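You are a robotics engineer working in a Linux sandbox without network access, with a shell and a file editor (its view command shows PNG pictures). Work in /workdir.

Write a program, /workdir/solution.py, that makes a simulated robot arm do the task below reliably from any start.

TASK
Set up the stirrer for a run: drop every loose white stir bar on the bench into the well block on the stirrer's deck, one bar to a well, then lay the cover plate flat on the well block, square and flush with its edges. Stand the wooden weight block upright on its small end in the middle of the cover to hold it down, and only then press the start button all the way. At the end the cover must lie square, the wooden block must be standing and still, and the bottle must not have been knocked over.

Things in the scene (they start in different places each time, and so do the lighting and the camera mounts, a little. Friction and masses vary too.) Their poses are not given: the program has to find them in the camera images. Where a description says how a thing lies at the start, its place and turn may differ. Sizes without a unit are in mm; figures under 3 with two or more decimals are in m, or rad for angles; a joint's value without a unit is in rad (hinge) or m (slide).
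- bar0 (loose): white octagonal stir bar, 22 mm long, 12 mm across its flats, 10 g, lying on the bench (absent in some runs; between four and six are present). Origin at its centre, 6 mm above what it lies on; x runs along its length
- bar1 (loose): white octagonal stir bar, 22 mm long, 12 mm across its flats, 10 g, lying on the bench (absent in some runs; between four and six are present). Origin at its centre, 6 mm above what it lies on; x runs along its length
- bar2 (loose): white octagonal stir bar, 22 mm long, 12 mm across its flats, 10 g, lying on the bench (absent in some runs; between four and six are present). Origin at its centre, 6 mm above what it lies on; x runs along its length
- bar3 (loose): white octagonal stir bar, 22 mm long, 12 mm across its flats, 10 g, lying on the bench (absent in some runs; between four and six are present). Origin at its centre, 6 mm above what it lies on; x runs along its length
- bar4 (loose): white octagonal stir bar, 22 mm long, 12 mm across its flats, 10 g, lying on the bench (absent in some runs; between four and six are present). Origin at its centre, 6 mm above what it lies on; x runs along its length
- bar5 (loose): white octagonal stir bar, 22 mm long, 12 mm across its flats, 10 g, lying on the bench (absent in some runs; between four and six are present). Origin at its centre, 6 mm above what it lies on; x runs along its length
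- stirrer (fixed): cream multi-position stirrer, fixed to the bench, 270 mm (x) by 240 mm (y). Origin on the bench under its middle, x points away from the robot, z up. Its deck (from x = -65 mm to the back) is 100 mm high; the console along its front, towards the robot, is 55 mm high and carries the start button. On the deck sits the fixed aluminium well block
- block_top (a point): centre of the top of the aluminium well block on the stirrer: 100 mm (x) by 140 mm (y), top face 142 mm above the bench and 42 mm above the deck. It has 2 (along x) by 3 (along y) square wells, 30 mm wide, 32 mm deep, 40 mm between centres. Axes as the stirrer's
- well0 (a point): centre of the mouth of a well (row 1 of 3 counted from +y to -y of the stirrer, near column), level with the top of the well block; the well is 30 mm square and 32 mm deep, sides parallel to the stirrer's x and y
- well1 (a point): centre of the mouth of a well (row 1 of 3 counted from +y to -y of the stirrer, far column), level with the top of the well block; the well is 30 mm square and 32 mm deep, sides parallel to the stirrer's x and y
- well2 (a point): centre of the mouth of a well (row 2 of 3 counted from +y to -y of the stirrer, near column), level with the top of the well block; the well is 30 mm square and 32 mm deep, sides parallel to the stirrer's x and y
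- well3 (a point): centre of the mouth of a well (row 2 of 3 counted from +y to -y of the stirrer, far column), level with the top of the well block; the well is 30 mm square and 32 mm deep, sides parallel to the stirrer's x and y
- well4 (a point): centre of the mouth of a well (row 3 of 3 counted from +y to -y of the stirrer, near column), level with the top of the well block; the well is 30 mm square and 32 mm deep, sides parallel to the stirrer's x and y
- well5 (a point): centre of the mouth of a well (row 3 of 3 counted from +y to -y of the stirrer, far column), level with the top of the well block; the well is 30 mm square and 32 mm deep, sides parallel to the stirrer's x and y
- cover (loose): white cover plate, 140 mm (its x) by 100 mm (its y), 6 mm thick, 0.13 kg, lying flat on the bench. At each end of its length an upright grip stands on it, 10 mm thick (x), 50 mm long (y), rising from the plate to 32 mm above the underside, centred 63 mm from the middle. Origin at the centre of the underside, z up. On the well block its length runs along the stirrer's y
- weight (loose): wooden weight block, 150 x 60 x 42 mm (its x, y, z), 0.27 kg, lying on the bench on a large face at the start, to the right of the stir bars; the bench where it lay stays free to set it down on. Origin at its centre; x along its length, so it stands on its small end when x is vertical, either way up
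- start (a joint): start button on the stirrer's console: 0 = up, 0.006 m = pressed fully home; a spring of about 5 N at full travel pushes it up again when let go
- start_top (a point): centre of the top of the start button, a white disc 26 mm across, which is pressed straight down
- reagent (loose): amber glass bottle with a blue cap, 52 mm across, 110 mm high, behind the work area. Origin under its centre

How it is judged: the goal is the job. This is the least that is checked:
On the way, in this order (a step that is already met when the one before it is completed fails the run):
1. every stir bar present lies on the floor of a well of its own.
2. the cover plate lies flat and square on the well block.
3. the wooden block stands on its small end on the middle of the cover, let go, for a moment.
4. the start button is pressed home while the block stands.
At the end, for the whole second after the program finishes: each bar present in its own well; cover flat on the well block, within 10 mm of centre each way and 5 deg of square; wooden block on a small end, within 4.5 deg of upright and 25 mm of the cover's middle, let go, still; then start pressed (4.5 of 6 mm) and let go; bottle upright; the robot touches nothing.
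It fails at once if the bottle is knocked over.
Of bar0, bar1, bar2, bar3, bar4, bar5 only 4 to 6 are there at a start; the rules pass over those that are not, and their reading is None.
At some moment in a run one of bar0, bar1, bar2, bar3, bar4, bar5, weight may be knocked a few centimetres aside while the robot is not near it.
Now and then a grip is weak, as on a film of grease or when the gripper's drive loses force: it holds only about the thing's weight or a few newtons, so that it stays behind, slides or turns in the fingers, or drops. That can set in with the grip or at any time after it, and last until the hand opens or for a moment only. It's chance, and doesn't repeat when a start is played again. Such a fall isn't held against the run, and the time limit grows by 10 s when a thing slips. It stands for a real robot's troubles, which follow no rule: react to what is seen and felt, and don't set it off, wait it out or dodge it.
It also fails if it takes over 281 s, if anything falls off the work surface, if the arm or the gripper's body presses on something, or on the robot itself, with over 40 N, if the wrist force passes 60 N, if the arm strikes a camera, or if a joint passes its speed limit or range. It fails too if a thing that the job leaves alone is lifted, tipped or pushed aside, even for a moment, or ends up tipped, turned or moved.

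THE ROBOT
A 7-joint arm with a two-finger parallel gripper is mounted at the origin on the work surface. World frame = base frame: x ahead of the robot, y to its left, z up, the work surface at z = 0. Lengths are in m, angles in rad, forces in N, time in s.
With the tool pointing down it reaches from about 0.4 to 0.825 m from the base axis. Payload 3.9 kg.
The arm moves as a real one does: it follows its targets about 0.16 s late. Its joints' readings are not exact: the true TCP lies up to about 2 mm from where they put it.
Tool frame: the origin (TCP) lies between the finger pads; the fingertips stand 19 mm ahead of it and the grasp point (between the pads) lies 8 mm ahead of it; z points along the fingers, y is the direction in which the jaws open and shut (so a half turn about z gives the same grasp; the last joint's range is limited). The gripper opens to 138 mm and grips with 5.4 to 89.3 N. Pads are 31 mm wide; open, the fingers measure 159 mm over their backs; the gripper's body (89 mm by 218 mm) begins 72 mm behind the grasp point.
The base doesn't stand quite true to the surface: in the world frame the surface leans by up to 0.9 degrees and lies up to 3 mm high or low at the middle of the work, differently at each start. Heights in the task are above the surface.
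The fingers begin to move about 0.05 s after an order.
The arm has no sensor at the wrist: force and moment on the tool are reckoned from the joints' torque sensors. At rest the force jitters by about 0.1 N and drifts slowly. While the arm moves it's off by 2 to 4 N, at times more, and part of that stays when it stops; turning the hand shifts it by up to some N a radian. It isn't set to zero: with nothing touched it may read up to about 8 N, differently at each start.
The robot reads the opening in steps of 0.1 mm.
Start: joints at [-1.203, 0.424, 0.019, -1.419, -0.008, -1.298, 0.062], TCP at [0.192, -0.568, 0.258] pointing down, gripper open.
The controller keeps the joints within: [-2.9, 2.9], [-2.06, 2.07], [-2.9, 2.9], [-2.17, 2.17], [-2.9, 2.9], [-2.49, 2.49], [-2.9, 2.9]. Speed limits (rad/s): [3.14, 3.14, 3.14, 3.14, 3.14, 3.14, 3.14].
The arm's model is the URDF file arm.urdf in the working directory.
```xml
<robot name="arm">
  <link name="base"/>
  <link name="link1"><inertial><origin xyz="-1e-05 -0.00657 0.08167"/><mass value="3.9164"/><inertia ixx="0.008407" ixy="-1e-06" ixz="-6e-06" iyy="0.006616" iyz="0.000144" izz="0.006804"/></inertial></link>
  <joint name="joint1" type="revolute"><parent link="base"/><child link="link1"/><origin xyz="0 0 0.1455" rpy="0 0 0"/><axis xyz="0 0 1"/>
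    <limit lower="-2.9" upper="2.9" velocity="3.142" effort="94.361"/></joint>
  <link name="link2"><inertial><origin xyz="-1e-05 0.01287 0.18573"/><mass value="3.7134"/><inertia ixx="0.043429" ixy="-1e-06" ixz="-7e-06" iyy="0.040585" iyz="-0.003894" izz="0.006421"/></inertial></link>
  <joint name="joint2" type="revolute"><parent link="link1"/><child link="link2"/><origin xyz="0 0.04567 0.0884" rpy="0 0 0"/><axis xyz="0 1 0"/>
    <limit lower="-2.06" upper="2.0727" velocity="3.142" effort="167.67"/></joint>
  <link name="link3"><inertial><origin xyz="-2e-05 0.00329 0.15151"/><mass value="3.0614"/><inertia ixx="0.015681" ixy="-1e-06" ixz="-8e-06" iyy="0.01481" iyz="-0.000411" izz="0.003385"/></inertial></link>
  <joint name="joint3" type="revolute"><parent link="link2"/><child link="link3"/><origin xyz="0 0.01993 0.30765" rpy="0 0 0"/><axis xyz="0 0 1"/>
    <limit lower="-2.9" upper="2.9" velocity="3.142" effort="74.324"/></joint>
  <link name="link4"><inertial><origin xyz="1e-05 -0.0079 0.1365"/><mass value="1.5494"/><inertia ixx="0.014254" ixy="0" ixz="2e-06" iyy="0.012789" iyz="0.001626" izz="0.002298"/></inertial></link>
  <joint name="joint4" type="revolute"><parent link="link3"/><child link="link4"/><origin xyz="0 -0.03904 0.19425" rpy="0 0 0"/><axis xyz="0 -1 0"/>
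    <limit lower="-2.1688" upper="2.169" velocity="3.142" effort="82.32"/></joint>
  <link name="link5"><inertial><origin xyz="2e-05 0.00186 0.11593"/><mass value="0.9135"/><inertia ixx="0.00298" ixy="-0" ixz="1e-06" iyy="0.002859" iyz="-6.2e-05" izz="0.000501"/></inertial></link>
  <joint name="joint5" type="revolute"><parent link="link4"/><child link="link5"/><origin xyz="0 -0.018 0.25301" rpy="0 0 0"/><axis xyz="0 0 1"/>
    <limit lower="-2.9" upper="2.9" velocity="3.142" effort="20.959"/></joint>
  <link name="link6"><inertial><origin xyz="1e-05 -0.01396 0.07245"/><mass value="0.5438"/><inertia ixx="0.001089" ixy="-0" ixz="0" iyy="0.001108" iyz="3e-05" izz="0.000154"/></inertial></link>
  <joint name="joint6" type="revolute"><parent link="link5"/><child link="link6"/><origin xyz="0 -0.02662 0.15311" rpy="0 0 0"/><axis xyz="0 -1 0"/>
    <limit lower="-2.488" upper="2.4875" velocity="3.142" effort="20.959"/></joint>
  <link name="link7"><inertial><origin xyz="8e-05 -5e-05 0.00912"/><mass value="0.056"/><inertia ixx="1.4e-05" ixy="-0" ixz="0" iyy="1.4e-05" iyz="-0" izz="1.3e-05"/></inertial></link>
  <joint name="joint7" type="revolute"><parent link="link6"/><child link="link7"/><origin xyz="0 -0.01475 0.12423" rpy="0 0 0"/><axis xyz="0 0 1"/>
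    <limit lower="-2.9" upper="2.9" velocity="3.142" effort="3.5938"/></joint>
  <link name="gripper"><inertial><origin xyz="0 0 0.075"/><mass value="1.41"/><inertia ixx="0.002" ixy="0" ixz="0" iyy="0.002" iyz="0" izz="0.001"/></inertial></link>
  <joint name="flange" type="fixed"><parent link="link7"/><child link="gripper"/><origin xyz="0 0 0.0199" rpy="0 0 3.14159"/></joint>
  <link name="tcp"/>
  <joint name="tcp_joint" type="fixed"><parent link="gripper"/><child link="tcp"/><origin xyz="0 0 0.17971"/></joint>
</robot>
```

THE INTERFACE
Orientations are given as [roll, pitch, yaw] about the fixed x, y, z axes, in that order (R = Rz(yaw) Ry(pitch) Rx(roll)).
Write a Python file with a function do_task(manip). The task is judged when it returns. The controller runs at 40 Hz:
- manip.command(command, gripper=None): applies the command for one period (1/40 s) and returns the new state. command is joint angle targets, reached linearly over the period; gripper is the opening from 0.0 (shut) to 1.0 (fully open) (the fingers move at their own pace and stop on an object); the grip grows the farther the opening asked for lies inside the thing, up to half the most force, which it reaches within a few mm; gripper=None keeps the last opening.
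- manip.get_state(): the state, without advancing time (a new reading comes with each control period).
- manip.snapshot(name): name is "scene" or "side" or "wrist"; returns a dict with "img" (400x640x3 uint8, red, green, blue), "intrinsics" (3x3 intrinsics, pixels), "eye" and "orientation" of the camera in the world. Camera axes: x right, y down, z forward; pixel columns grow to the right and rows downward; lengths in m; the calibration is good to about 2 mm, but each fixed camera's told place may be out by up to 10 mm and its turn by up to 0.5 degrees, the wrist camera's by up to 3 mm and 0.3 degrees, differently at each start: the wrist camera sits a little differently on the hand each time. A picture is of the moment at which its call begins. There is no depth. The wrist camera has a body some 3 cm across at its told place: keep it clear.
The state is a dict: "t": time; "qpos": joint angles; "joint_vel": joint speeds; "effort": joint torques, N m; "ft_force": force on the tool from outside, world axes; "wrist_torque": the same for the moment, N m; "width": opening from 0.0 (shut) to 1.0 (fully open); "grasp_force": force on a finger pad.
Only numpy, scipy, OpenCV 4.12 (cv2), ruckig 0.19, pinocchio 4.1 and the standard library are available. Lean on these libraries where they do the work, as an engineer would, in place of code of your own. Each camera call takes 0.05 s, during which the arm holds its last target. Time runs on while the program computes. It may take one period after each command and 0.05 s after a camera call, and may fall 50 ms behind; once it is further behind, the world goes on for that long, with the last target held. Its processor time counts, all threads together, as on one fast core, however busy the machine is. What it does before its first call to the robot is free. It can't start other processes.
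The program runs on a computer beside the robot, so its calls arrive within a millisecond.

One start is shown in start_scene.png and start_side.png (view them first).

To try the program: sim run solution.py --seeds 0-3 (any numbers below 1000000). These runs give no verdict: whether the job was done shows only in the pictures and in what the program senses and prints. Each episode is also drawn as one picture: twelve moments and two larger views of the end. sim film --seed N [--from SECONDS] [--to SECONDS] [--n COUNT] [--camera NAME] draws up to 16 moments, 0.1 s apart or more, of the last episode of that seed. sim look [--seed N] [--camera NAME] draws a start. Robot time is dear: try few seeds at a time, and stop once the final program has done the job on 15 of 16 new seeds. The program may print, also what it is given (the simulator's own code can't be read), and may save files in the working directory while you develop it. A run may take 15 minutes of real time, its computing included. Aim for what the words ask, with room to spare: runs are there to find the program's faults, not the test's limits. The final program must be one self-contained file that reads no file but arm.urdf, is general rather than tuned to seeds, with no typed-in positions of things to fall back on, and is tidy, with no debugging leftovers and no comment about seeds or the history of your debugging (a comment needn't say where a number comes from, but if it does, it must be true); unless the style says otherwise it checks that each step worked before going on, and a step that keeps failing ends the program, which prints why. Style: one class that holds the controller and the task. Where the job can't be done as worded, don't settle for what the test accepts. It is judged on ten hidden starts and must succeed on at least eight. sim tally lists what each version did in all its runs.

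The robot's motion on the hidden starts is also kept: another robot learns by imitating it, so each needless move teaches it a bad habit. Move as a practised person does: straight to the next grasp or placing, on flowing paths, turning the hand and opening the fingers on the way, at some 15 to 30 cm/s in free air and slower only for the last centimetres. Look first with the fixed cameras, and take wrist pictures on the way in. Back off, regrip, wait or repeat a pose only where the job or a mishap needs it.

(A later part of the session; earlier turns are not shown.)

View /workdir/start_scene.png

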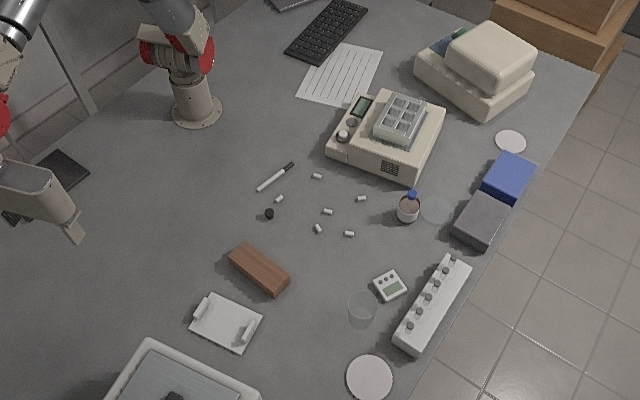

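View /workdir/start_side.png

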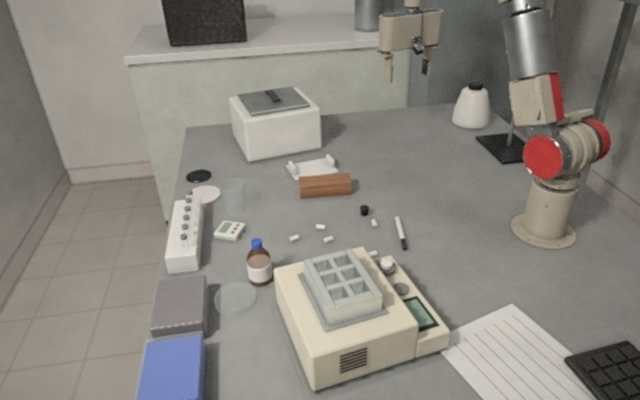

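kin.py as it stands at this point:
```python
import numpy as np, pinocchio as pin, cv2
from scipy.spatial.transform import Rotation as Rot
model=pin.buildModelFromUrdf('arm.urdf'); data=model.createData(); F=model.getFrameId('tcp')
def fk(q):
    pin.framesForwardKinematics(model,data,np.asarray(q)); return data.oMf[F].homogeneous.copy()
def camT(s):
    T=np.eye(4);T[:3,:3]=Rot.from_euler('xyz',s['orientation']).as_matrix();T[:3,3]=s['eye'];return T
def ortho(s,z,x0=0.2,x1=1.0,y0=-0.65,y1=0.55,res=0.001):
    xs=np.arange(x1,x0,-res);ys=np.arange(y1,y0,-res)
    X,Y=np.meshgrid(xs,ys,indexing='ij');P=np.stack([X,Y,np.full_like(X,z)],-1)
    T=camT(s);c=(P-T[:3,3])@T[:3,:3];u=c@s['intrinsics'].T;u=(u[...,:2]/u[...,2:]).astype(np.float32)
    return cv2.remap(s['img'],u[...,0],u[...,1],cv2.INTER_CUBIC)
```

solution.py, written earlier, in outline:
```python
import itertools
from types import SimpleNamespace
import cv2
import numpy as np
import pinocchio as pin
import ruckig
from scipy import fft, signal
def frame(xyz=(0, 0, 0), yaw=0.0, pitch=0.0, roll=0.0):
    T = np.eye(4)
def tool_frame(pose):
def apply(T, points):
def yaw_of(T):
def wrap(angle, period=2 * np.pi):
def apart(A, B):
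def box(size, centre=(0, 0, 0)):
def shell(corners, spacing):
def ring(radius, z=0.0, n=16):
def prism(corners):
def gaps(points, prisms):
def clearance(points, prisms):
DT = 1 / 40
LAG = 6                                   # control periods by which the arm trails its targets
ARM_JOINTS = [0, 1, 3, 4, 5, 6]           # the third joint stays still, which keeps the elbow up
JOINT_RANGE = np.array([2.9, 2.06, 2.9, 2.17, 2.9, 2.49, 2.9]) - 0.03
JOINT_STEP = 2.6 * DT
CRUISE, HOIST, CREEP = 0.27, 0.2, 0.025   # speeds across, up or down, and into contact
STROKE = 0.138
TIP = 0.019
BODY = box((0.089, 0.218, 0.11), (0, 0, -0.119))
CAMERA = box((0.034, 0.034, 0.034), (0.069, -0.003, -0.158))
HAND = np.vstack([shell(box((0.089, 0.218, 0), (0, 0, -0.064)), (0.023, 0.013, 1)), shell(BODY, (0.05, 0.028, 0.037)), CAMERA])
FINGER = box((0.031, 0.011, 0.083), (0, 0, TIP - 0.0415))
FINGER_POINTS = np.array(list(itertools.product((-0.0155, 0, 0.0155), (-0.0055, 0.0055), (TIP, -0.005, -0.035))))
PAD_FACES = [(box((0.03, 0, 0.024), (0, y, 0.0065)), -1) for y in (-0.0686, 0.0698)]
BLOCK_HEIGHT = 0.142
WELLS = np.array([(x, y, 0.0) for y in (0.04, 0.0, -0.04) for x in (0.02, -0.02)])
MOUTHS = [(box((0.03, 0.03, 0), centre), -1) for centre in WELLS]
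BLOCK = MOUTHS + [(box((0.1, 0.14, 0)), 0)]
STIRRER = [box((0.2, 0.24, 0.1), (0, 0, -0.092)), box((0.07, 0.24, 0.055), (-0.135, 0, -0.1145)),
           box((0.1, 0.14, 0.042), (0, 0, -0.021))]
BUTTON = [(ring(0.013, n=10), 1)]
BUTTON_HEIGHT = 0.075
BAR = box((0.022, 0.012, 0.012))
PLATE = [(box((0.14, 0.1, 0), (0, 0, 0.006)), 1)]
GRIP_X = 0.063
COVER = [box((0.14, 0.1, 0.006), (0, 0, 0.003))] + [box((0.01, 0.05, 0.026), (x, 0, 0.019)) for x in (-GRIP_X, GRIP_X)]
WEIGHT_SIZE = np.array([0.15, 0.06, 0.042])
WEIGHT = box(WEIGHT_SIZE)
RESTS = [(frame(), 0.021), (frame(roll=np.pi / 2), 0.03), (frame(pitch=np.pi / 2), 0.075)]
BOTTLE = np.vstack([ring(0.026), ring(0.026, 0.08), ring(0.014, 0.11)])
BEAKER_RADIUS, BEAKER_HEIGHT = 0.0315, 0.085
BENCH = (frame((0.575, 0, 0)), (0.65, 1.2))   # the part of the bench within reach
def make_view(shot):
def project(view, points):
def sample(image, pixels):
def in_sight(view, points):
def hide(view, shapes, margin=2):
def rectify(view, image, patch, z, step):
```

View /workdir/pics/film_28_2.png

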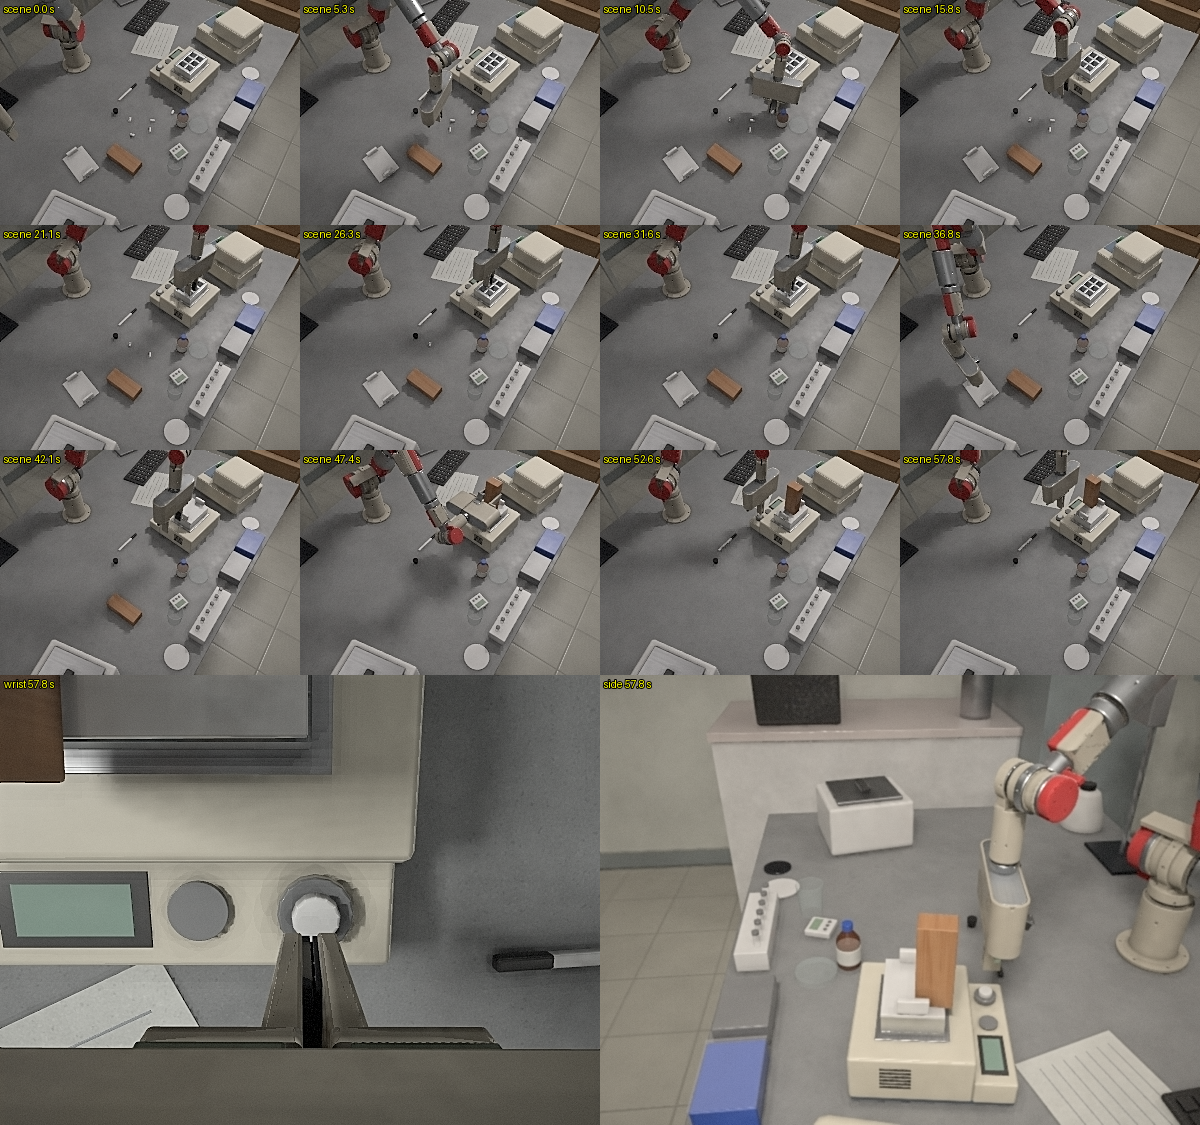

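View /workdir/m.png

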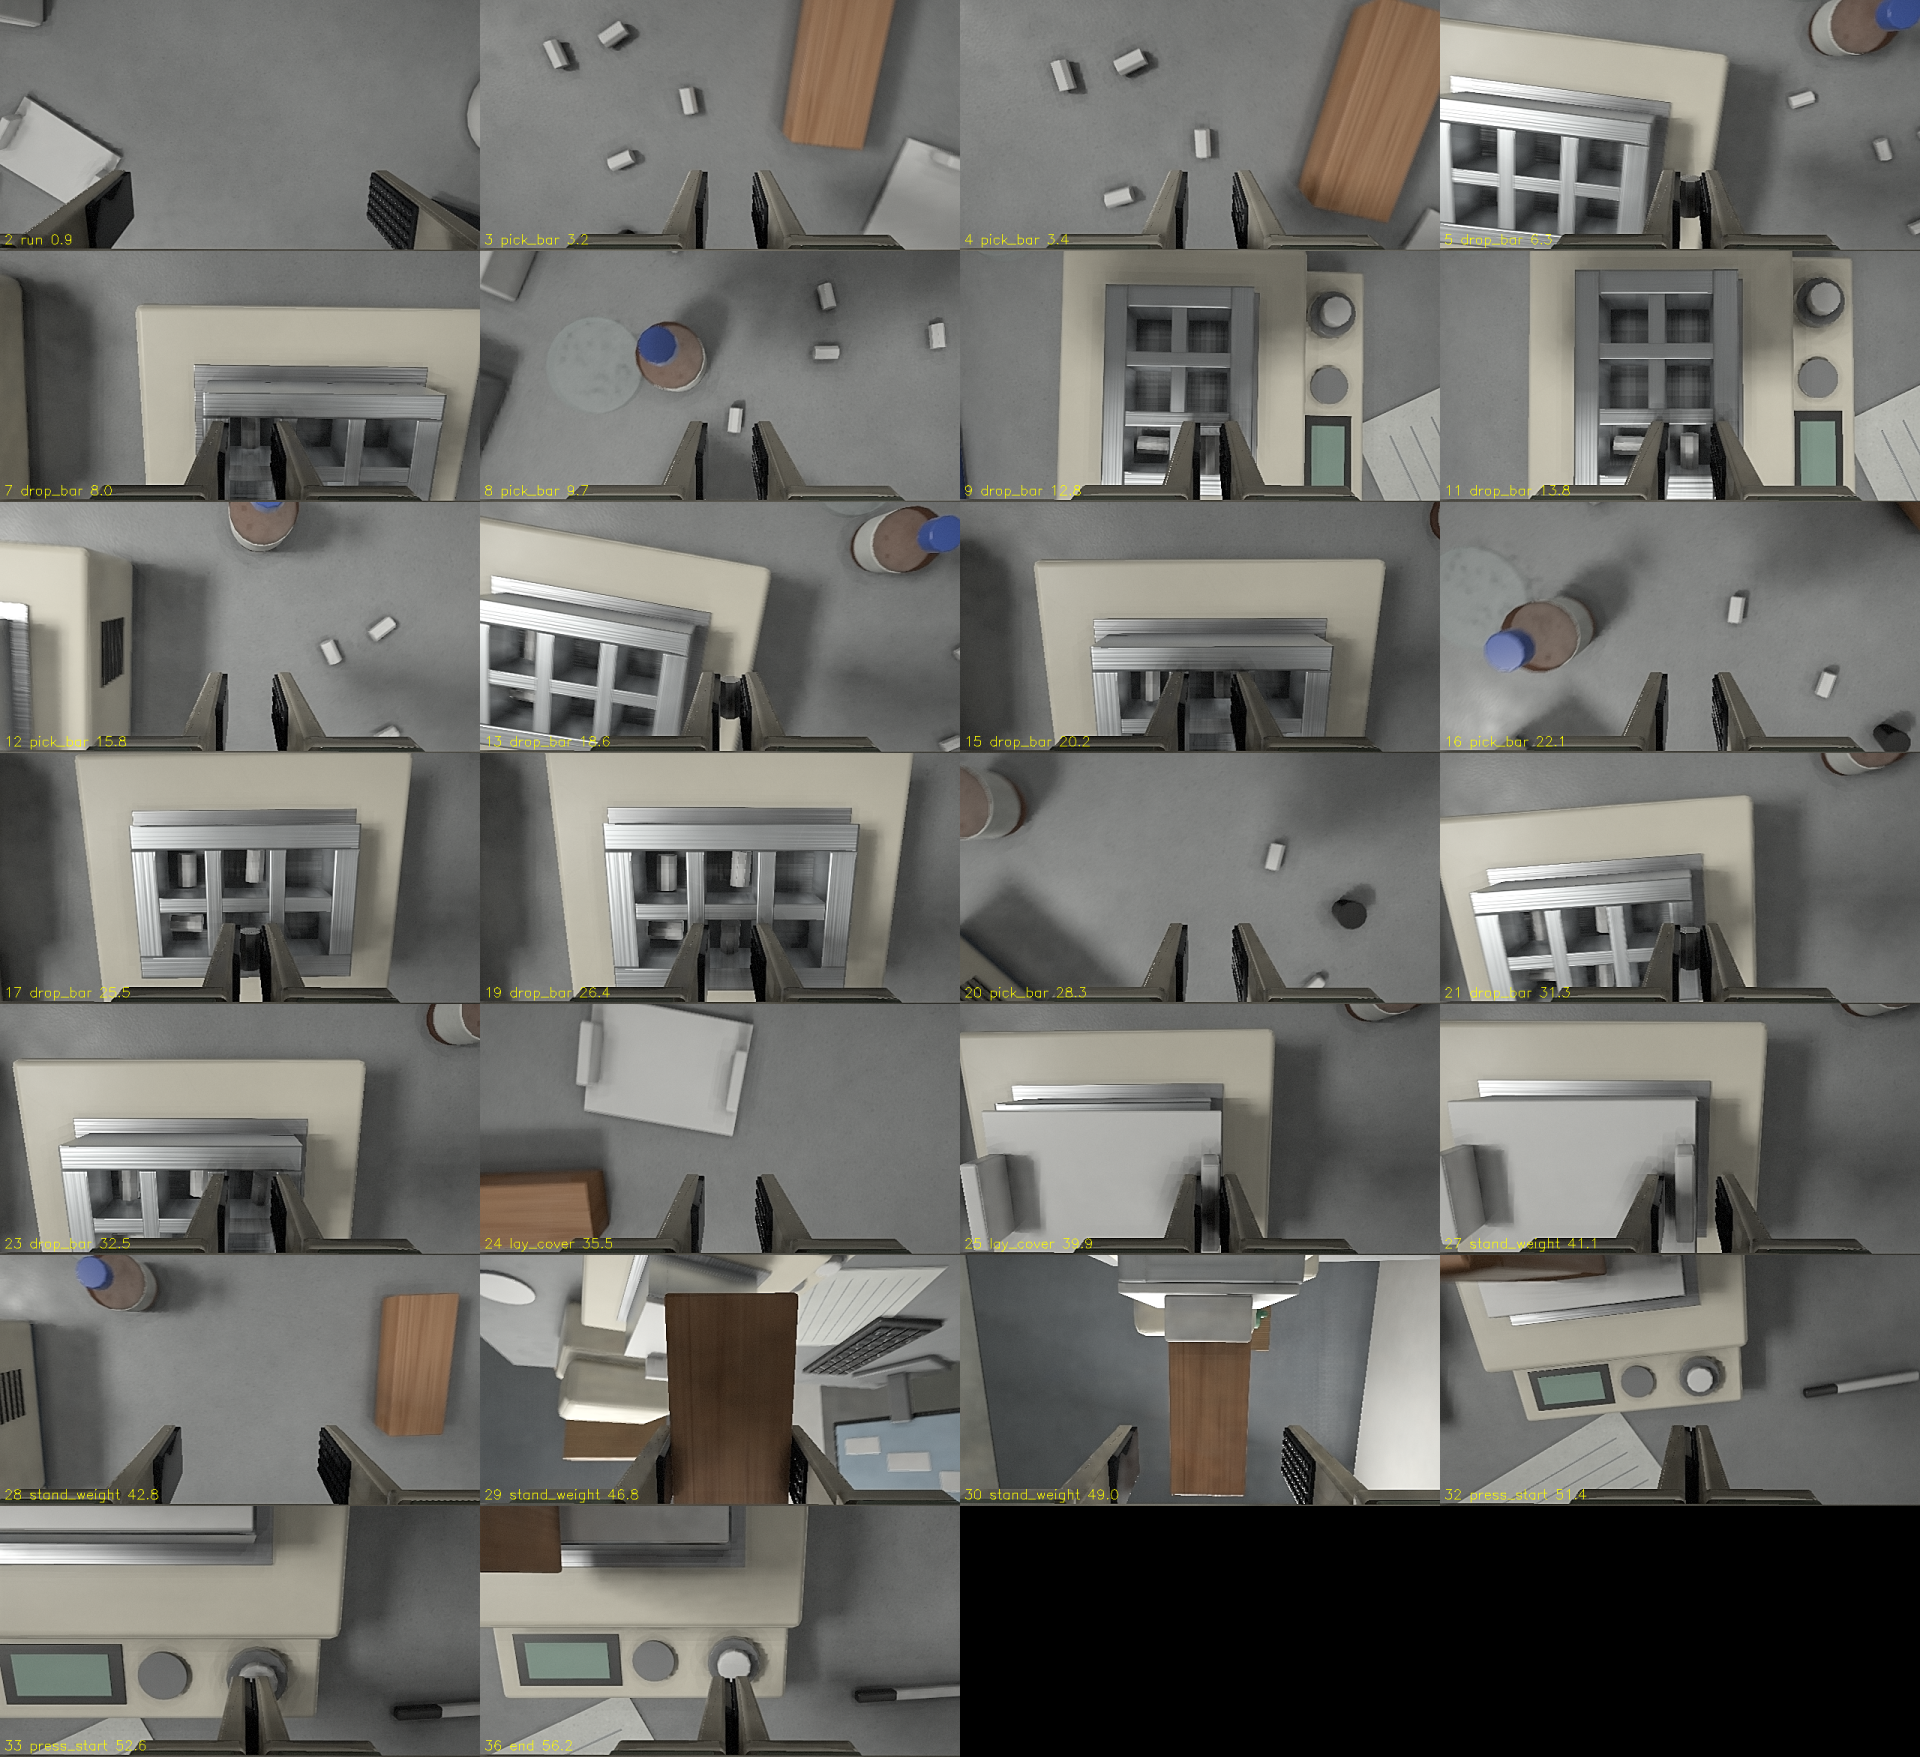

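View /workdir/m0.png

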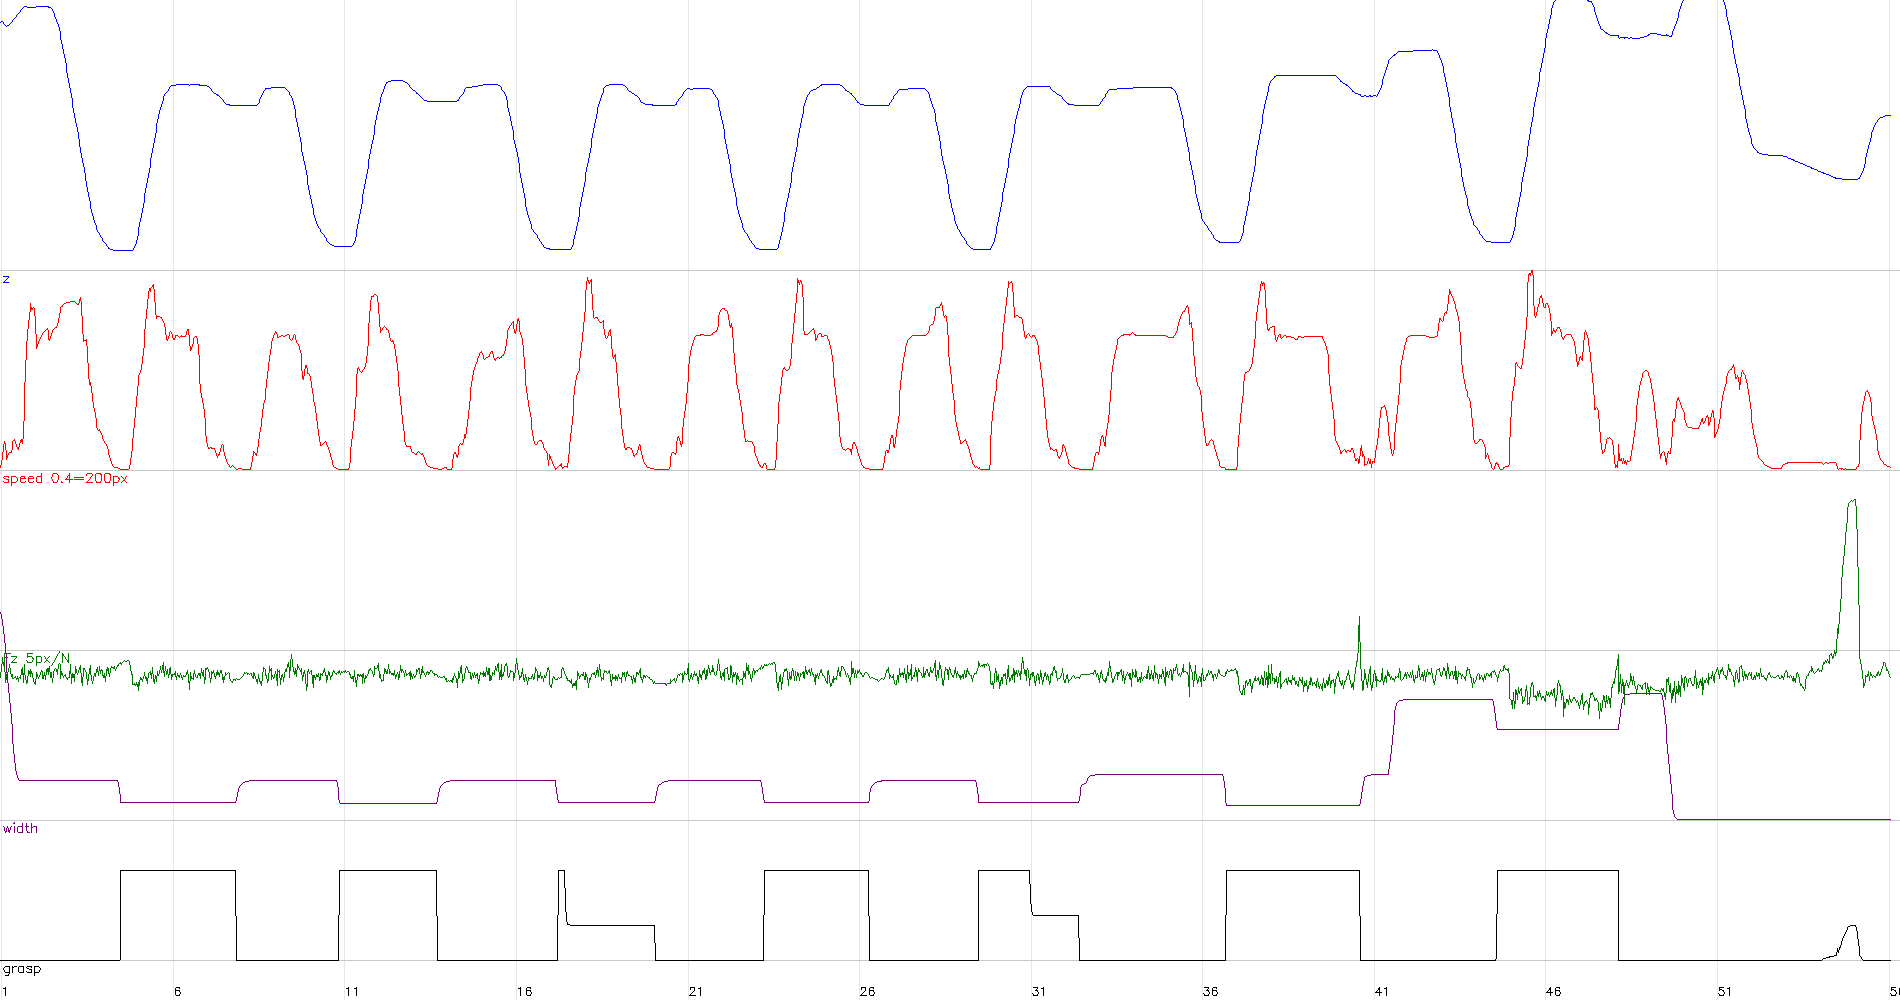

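```bash
cd /workdir; sim film --seed 2 --from 48 --to 52.5 --n 12 --camera side
```

```text
picture: /workdir/pics/part_0_2.png
```

View /workdir/pics/part_0_2.png

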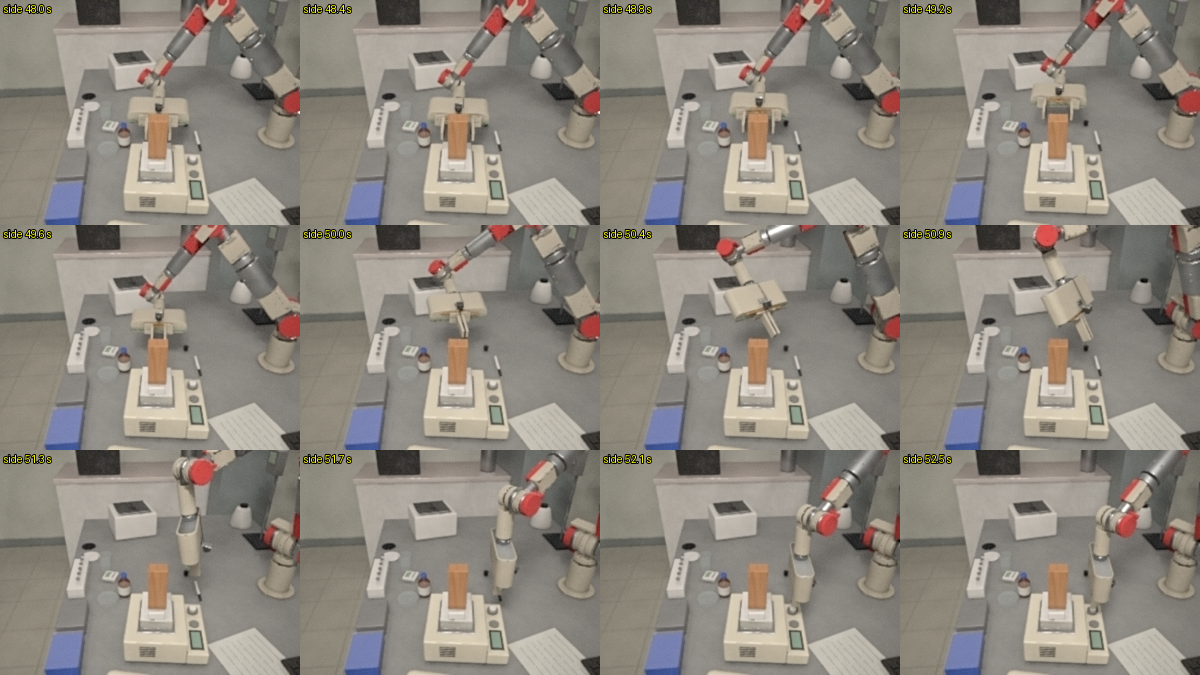

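```bash
cd /workdir; sim film --seed 2 --from 52.5 --to 57.8 --n 12 --camera side; python - <<'E'
import pickle
from solution import *
from kin import fk
r=pickle.load(open('data/run_002.pkl','rb'));ims=[]
for s in r['shots']:
    if s['name']=='side' and s['who']=='end':
        v=make_view(s);T=fk(s['state']['qpos']);print(np.linalg.inv(T)@v.T[:,3])
        k=s['know'];c=fit_resting(v,v.grey,[(box((.2,.24,0),(0,0,-.042)),1)],k['block'],(8,4,2))[0];v.T[:3,3]-=(c-k['block'])[:3,3]
        im=cv2.resize(s['img'][...,::-1],None,fx=4,fy=4,interpolation=cv2.INTER_CUBIC)
        for c in [BODY,CAMERA,FINGER]: cv2.polylines(im,[cv2.convexHull((project(v,apply(T,c))*4+1.5).astype(np.int32))],True,(0,255,0))
        ims.append(im[400:1500,1100:2100])
d=pickle.load(open('data/start_002.pkl','rb'));v=make_view(d['side']);T=fk(d['state']['qpos'])
im=cv2.resize(d['side']['img'][:138,350:475,::-1],None,fx=8,fy=8,interpolation=cv2.INTER_CUBIC)[:1100];ims.append(im)
cv2.imwrite('m.png',np.hstack(ims))
E
```

View /workdir/pics/part_1_2.png

View /workdir/m.png

```text
picture: /workdir/pics/part_1_2.png
[ 0.13560589 -0.74109276 -0.58162692  1.        ]
```

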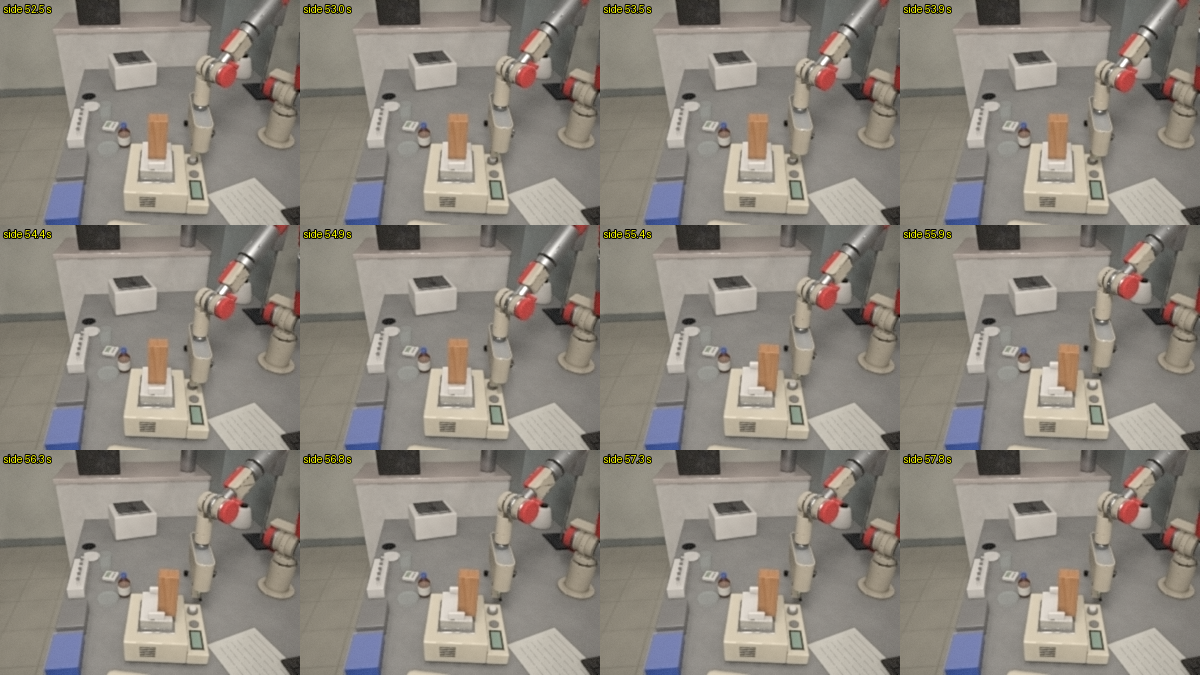

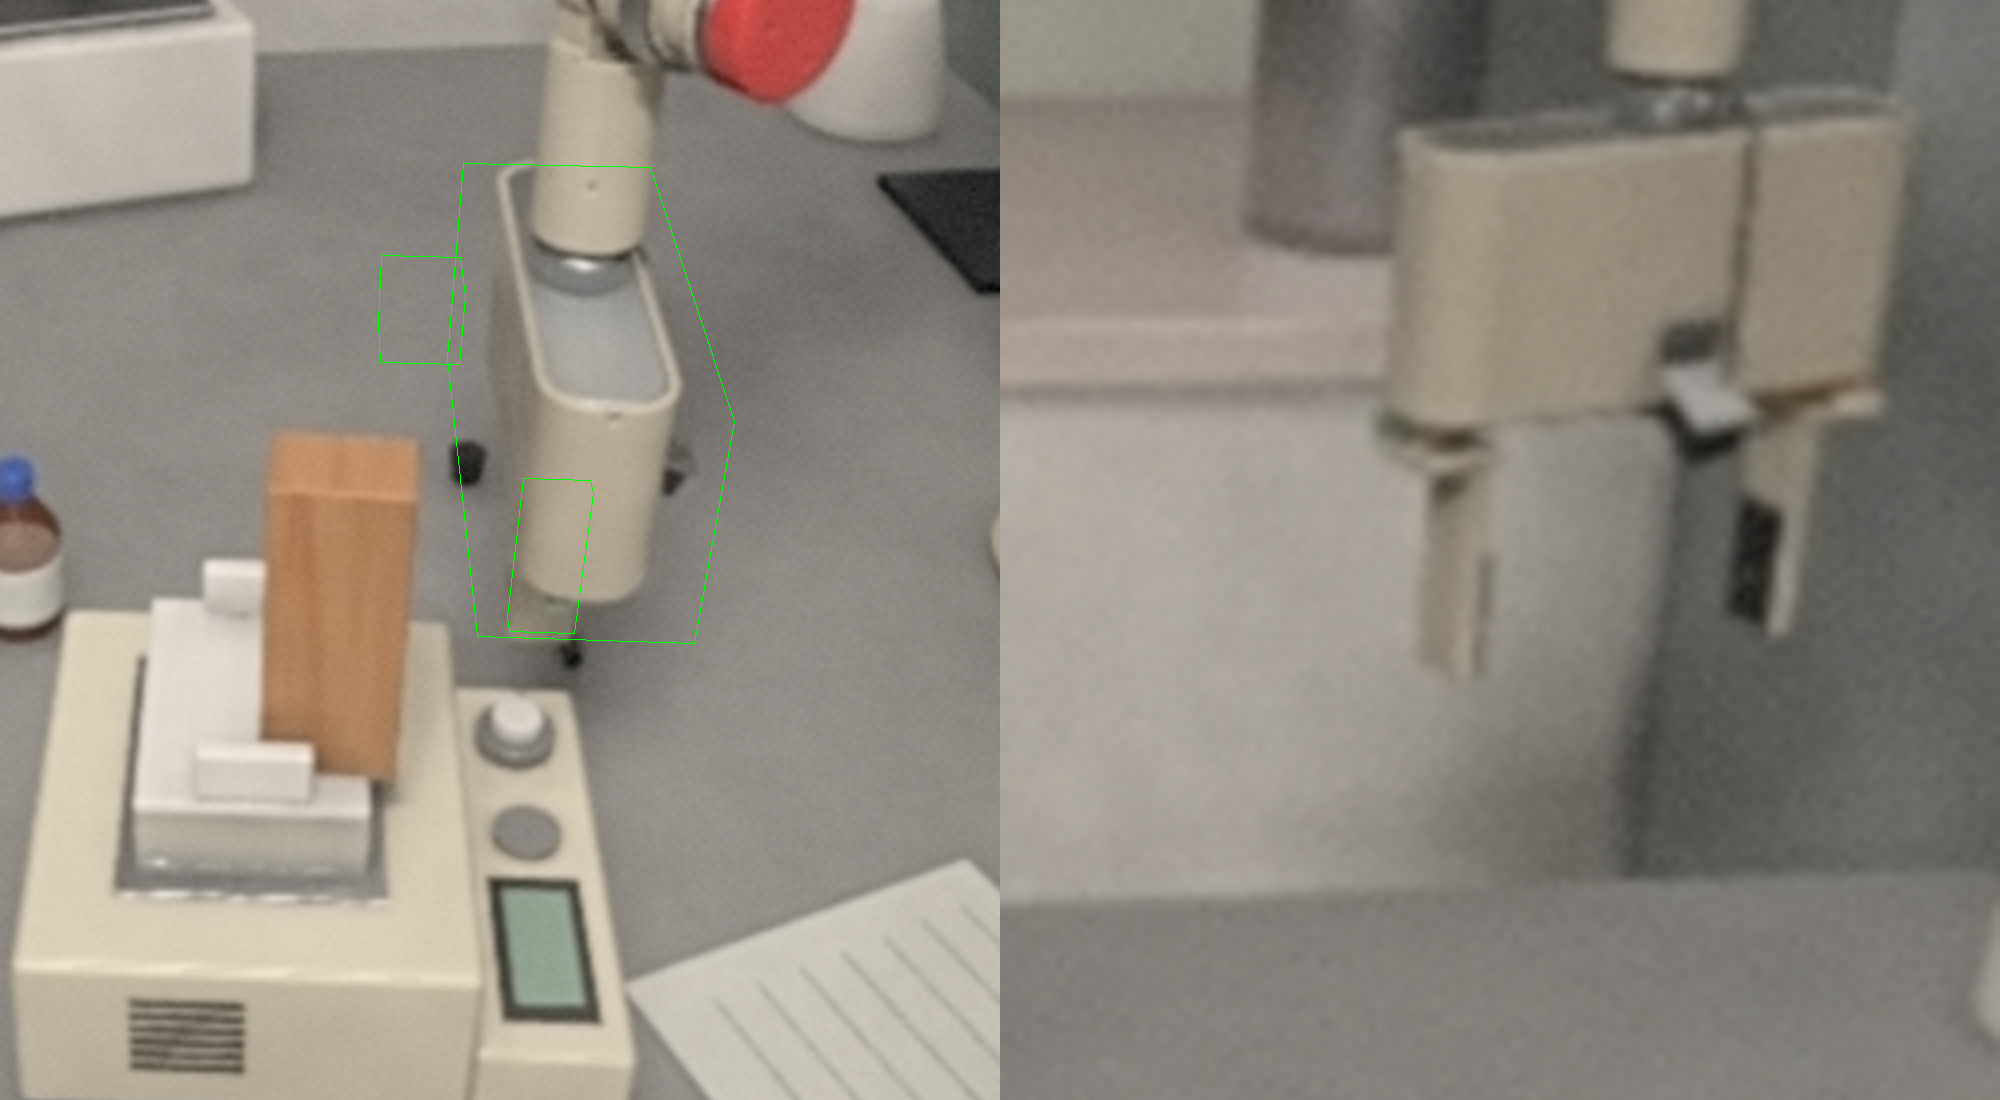

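```bash
cd /workdir; export OPENBLAS_NUM_THREADS=1; cat > an.py <<'E'
import sys,pickle
from solution import *
from kin import fk
np.set_printoptions(precision=1,suppress=True,linewidth=170)
def load(seed): return pickle.load(open(f'data/run_{int(seed):03d}.pkl','rb'))
def wv(s):
    v=make_view(s);T=fk(s['state']['qpos']);v.hand=T;w=s['state']['width']*STROKE
    if s['name']=='wrist':
        v.T[:3,3]-=T[:3,:3]@s['know']['mount_error'];v.free[305:]=0
        v=hide(v,[apply(T,x) for x in StirrerSetup.hand_shapes(None,w)],3)
    elif s['name']=='scene' and s['know']['scene_error'] is not None: v.T[:2,3]-=s['know']['scene_error']
    return v
def desc(T): return f"{T[:3,3]*1000} {np.degrees(pin.rpy.matrixToRpy(T[:3,:3]))}"
E
cat > b1.py <<'E'
from an import *
r=load(sys.argv[1]);S=r['shots'];B=S[-1]['know']['block'];print(S[-1]['know']['mount_error']*1000,S[-1]['know']['scene_error']*1000)
def wells(v,B):
    out=[]
    g=np.array(list(itertools.product(np.linspace(-.013,.013,14),np.linspace(-.013,.013,14),[-.024])))
    eye=apply(np.linalg.inv(B),v.T[:3,3]);sm=cv2.blur(v.white,(5,5))
    for w in WELLS:
        p=g+w;top=p+(eye-p)*(0.024/(eye[2]+.024));px=project(v,apply(B,p))
        k=(np.abs(top-w)[:,:2].max(1)<.0135)&(sample(v.free,px)==255)
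        x=sample(sm,px)[k]
        out.append(f'{k.mean():.2f}:{np.percentile(x,92):3.0f}/{np.percentile(x,20):3.0f}' if k.mean()>.25 else '     -      ')
    return ' '.join(out)
for i,s in enumerate(S):
    if s['name']=='wrist' and s['who'] in('drop_bar',):
        v=wv(s);T,q,var=fit_resting(v,v.grey,BLOCK,B,(6,4,2,2),.005)
        print(i,f"{s['state']['t']:.1f}",desc(T),f'{q:.2f} {var**.5*1000:.2f} v={np.abs(s["state"]["joint_vel"]).max():.2f} yaw={np.degrees(yaw_of(v.hand)):.0f}',s['know']['filled'].sum(),wells(v,T))
for i in (32,36):
    v=wv(S[i]);
    for z in (.075,.08):
        T,q,var=fit_resting(v,v.white,BUTTON,B@frame((-.135,-.07,z-.142)),(6,4,2,2),.005);print(desc(np.linalg.inv(B)@T),q,var**.5)
for c in r['cmd']:
    t=c[2]['t']
    if 53.6<t<55.3 or 40.2<t<40.8 or 47.8<t<48.3: print(f"{t:.2f} cmd {c[3][2]*1000:.1f} z {fk(c[2]['qpos'])[2,3]*1000:.1f}",c[2]['ft_force'],round(c[2]['grasp_force'],1))
print([round(c[2]['width']*138,1) for c in r['cmd'] if c[2]['grasp_force']>5][::25])
E
python b1.py 2
```

```text
[-1.7  0.9  1.2] [-3.3 11.5]
5 6.3 [578.2 228.8 142.8] [-0.   0.  -8.8] 0.37 0.29 v=0.63 yaw=-2 0 0.39: 75/ 45 0.29: 56/ 38 0.51: 68/ 44 0.37: 55/ 37 0.67: 71/ 45 0.49: 61/ 32
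7 8.0 [576.7 227.5 142.6] [-0.   0.  -8.8] 0.28 0.30 v=0.00 yaw=-8 1 0.61: 69/ 25      -       0.55: 53/ 26      -       0.46: 50/ 26      -      
9 12.8 [578.  228.4 142.6] [ 0.  -0.  -8.9] 0.57 0.22 v=0.10 yaw=-98 1 0.80:155/ 32 0.33:122/ 60 0.86: 94/ 56 1.00: 79/ 48 0.73: 66/ 32 0.86: 71/ 35
11 13.8 [577.9 228.3 142.9] [ 0.  -0.  -8.9] 0.68 0.17 v=0.00 yaw=-99 2 0.61:169/ 45 0.80:141/ 35 0.86: 87/ 53 1.00: 88/ 49 0.67: 73/ 33 0.79: 78/ 36
13 18.6 [578.6 227.6 144. ] [ 0.   0.  -8.9] 0.33 0.24 v=0.91 yaw=1 2 0.36:154/ 63 0.29:139/ 39 0.51: 69/ 42 0.41: 58/ 35 0.61: 79/ 40 0.39: 61/ 32
15 20.2 [577.  227.5 143. ] [-0.   0.  -8.4] 0.25 0.23 v=0.00 yaw=-9 3 0.49:134/ 30      -       0.61: 58/ 24      -       0.51: 49/ 21      -      
17 25.5 [577.4 227.5 142.3] [-0.   0.  -8.6] 0.44 0.19 v=0.06 yaw=-9 3 0.80:143/ 30 0.61:149/ 32 0.93:162/ 32 0.30:107/ 42 0.80: 97/ 49 0.61: 50/ 27
19 26.4 [577.  227.6 143.7] [ 0.   0.  -8.9] 0.48 0.15 v=0.01 yaw=-9 4 0.80:149/ 33 0.54:152/ 36 0.93:166/ 33 0.61: 66/ 27 0.80:104/ 50 0.49: 53/ 27
21 31.3 [577.6 228.2 142.7] [-0.  -0.  -8.6] 0.33 0.28 v=0.30 yaw=-13 4 0.45:147/ 59      -       0.56:162/ 40      -       0.58: 88/ 38      -      
23 32.5 [577.2 227.9 142. ] [-0.   0.  -8.4] 0.24 0.32 v=0.00 yaw=-9 5 0.51:144/ 44      -       0.55:161/ 31      -       0.61: 60/ 26      -      
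[-133.9  -71.6  -66.4] [-0.   0.   1.4] 0.35 0.004462024920623093
[-134.1  -69.1  -61.9] [0.  0.  1.2] 0.25 0.0045625259470650275
[-133.4  -71.7  -67.1] [-0.  -0.   1.5] 0.06666666666666667 0.004965812997521977
[-132.6  -69.6  -62. ] [-0.  -0.   0.7] 0.1 0.00476671680750447
40.23 cmd 177.5 z 184.2 [-0.1 -0.6 -5. ] 44.6
40.25 cmd 176.9 z 183.3 [ 1.1 -0.2 -4. ] 44.6
40.27 cmd 176.3 z 182.4 [ 0.2  1.  -5.9] 44.6
40.30 cmd 175.7 z 181.5 [ 1.6  1.5 -6.1] 44.6
40.33 cmd 175.0 z 180.6 [ 0.1  1.9 -7.5] 44.6
40.35 cmd 174.4 z 179.8 [-0.6  0.8 -6.8] 44.6
40.38 cmd 173.8 z 178.9 [ 1.4  0.7 -6.6] 44.6
40.40 cmd 173.2 z 178.1 [ 1.5  0.5 -7.9] 44.6
40.42 cmd 172.6 z 177.3 [-0.7  0.2 -5.1] 44.6
40.45 cmd 172.0 z 176.7 [-1.5  0.7 -4.6] 44.7
40.48 cmd 171.4 z 176.3 [-2.3  0.3 -2.3] 44.7
40.50 cmd 170.8 z 176.1 [-3.5  0.4 -2.3] 44.7
40.52 cmd 170.3 z 175.9 [-3.4  0.9  0.9] 44.7
40.55 cmd 175.9 z 175.8 [-2.6  1.2  3. ] 44.7
40.58 cmd 175.9 z 175.7 [-4.   1.3  6.6] 44.7
40.60 cmd 175.9 z 175.0 [-0.6  1.8 -3.3] 0.0
40.62 cmd 175.9 z 173.8 [-3.1  1.6 -4.1] 0.0
40.65 cmd 175.9 z 173.1 [-0.9  2.1 -8.1] 0.0
40.67 cmd 175.9 z 173.4 [-1.1  1.5 -7.8] 0.0
40.70 cmd 175.9 z 174.3 [-2.1  0.6 -4.1] 0.0
40.73 cmd 175.9 z 174.6 [-0.9 -0.2 -3.8] 0.0
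47.83 cmd 233.6 z 235.8 [-0.1 -1.4 -9.3] 44.6
47.85 cmd 233.0 z 235.2 [-0.   1.2 -9.9] 44.6
47.88 cmd 232.4 z 234.7 [  0.1  -1.7 -11.5] 44.6
47.90 cmd 231.8 z 234.7 [-0.7  0.1 -7.9] 44.6
47.92 cmd 231.1 z 234.6 [ 1.  -1.3 -7.1] 44.6
47.95 cmd 230.5 z 234.6 [ 0.9 -2.7 -7.5] 44.6
47.98 cmd 229.9 z 234.5 [ 0.6 -0.7 -6.4] 44.6
48.00 cmd 229.3 z 234.5 [ 0.2 -0.7 -6.7] 44.6
48.02 cmd 228.8 z 234.4 [ 0.1 -1.6 -4.5] 44.6
48.05 cmd 228.5 z 234.3 [-1.2 -1.9 -3.5] 44.6
48.08 cmd 234.3 z 234.2 [-1.  -1.4 -2.8] 44.6
48.10 cmd 234.3 z 234.2 [-0.5 -2.1 -0.9] 44.6
48.12 cmd 234.3 z 232.7 [ 0.8 -0.5 -8.7] 0.0
48.15 cmd 234.3 z 231.7 [ 0.9 -2.9 -8.1] 0.0
48.17 cmd 234.3 z 232.2 [-1.8 -1.8 -4.8] 0.0
48.20 cmd 234.3 z 232.3 [-2.6 -2.7 -8.5] 0.0
48.23 cmd 234.3 z 232.8 [ 1.8 -1.8 -5.9] 0.0
48.25 cmd 234.3 z 232.5 [ 1.5 -1.1 -6.6] 0.0
48.27 cmd 234.3 z 231.8 [ -0.6  -1.4 -10.9] 0.0
53.62 cmd 101.5 z 103.8 [-1.4  2.7 -5.1] 0.0
53.65 cmd 101.1 z 103.4 [-1.6  3.3 -5. ] 0.0
53.67 cmd 100.8 z 103.0 [-1.6  2.4 -4.2] 0.0
53.70 cmd 100.4 z 102.7 [-1.2  1.2 -4. ] 0.0
53.73 cmd 100.0 z 102.3 [-0.1  1.  -4.4] 0.0
53.75 cmd 99.6 z 101.9 [-0.6  1.2 -3.3] 0.0
53.77 cmd 99.3 z 101.5 [-0.1  2.3 -4. ] 0.0
53.80 cmd 98.9 z 101.2 [ 0.7  2.3 -4.2] 0.0
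53.83 cmd 98.5 z 100.8 [ 0.2  1.6 -4.6] 0.0
53.85 cmd 98.1 z 100.4 [-0.3  0.9 -4.5] 0.0
53.88 cmd 97.8 z 100.0 [-0.2  1.1 -4.4] 0.0
53.90 cmd 97.4 z 99.7 [-0.9  1.  -4.1] 0.0
53.92 cmd 97.0 z 99.3 [-0.6  0.9 -4. ] 0.0
53.95 cmd 96.7 z 98.9 [-0.   0.9 -3.7] 0.0
53.98 cmd 96.3 z 98.5 [-0.2  0.5 -4.3] 0.0
54.00 cmd 95.9 z 98.2 [-0.2  0.3 -4. ] 0.0
54.02 cmd 95.5 z 97.8 [-0.3  0.3 -4.4] 0.0
54.05 cmd 95.2 z 97.4 [-1.   0.5 -3.7] 0.0
54.08 cmd 94.8 z 97.1 [-1.2  0.5 -2.5] 0.7
54.10 cmd 94.4 z 96.9 [-1.  -0.  -2.7] 0.8
54.12 cmd 94.0 z 96.5 [-1.5 -0.5 -2.7] 0.9
54.15 cmd 93.7 z 96.2 [-2.2 -0.4 -2.1] 1.0
54.17 cmd 93.3 z 95.8 [-1.6  0.7 -2.4] 1.1
54.20 cmd 92.9 z 95.5 [-1.5  0.3 -1.9] 1.2
54.23 cmd 92.5 z 95.1 [-1.4  1.3 -2.2] 1.3
54.25 cmd 92.2 z 94.8 [-1.1  1.2 -2.7] 1.4
54.27 cmd 91.8 z 94.4 [-1.6  1.6 -1.2] 1.5
54.30 cmd 91.4 z 94.0 [-1.5  1.  -0.9] 1.6
54.33 cmd 91.1 z 93.7 [-0.9  0.5 -0.6] 1.7
54.35 cmd 90.7 z 93.3 [-0.2  0.5 -1.7] 1.8
54.38 cmd 90.3 z 93.0 [-0.5  0.4 -1.5] 1.9
54.40 cmd 89.9 z 92.6 [-0.   0.  -0.2] 2.0
54.42 cmd 89.6 z 92.2 [ 0.1  1.2 -0.7] 2.1
54.45 cmd 89.2 z 91.8 [-0.3  0.9 -1. ] 2.2
54.48 cmd 88.8 z 91.5 [-0.4  0.7 -0.2] 2.4
54.50 cmd 88.4 z 91.2 [-0.9  1.5  4.3] 5.5
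54.52 cmd 88.1 z 91.2 [-0.7  1.1  3.2] 3.7
54.55 cmd 87.7 z 91.1 [-0.9  0.9  6.8] 6.5
54.58 cmd 87.3 z 91.1 [-0.7  0.5  8. ] 6.2
54.60 cmd 87.0 z 91.0 [-1.8  0.  12.1] 8.8
54.62 cmd 86.6 z 91.0 [-2.5  0.  13.1] 8.9
54.65 cmd 86.3 z 91.0 [-3.5  0.4 15.9] 10.2
54.67 cmd 86.1 z 90.9 [-4.1 -0.  18. ] 11.6
54.70 cmd 85.9 z 90.9 [-5.  -0.2 19.7] 12.2
54.73 cmd 85.8 z 90.8 [-5.9 -0.  22.3] 13.4
54.75 cmd 85.7 z 90.8 [-6.8  0.3 24.8] 14.9
54.77 cmd 85.6 z 90.7 [-7.3  0.4 25.7] 15.4
54.80 cmd 85.6 z 90.7 [-7.6  0.4 28. ] 16.2
54.83 cmd 85.7 z 90.7 [-8.1  0.5 29. ] 16.8
54.85 cmd 85.9 z 90.7 [-8.   0.5 29.4] 17.0
54.88 cmd 86.3 z 90.7 [-8.1  0.3 29.8] 17.2
54.90 cmd 86.9 z 90.7 [-8.   0.4 30. ] 17.3
54.92 cmd 87.9 z 90.7 [-8.2  0.2 29.8] 17.2
54.95 cmd 89.2 z 90.7 [-8.2  0.4 29.9] 17.3
54.98 cmd 91.0 z 90.7 [-8.2  0.2 29.9] 17.3
55.00 cmd 93.2 z 90.7 [-8.1  0.2 30. ] 17.2
55.02 cmd 95.9 z 90.7 [-8.3  0.5 30.1] 17.3
55.05 cmd 99.0 z 90.7 [-6.9  0.8 27.6] 16.3
55.08 cmd 102.5 z 90.8 [-4.5  0.9 20.9] 13.0
55.10 cmd 106.2 z 91.0 [-2.7  1.6 12.3] 8.4
55.12 cmd 110.2 z 91.2 [-2.1  2.   5.9] 5.6
55.15 cmd 114.3 z 91.7 [ 1.6  2.4 -1.7] 2.2
55.17 cmd 118.5 z 93.2 [ 4.2  2.6 -1.8] 1.8
55.20 cmd 122.8 z 95.3 [ 2.9  3.1 -3.6] 1.2
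55.23 cmd 127.0 z 97.9 [-0.3  2.7 -4. ] 0.0
55.25 cmd 131.1 z 100.6 [-1.4 -0.  -7.5] 0.0
55.27 cmd 135.0 z 103.6 [-1.3  2.1 -7. ] 0.0
[11.5, 11.4, 11.4, 11.4, 11.4, 11.4, 11.2, 11.2, 11.2, 11.2, 11.4, 11.8, 11.8, 11.8, 11.8, 11.4, 11.4, 11.4, 11.4, 11.4, 11.4, 11.4, 11.6, 11.6, 9.8, 9.8, 9.8, 9.8, 9.8, 9.8, 60.1, 60.1, 60.1, 60.1, 60.1, 60.1, 0.4]
```

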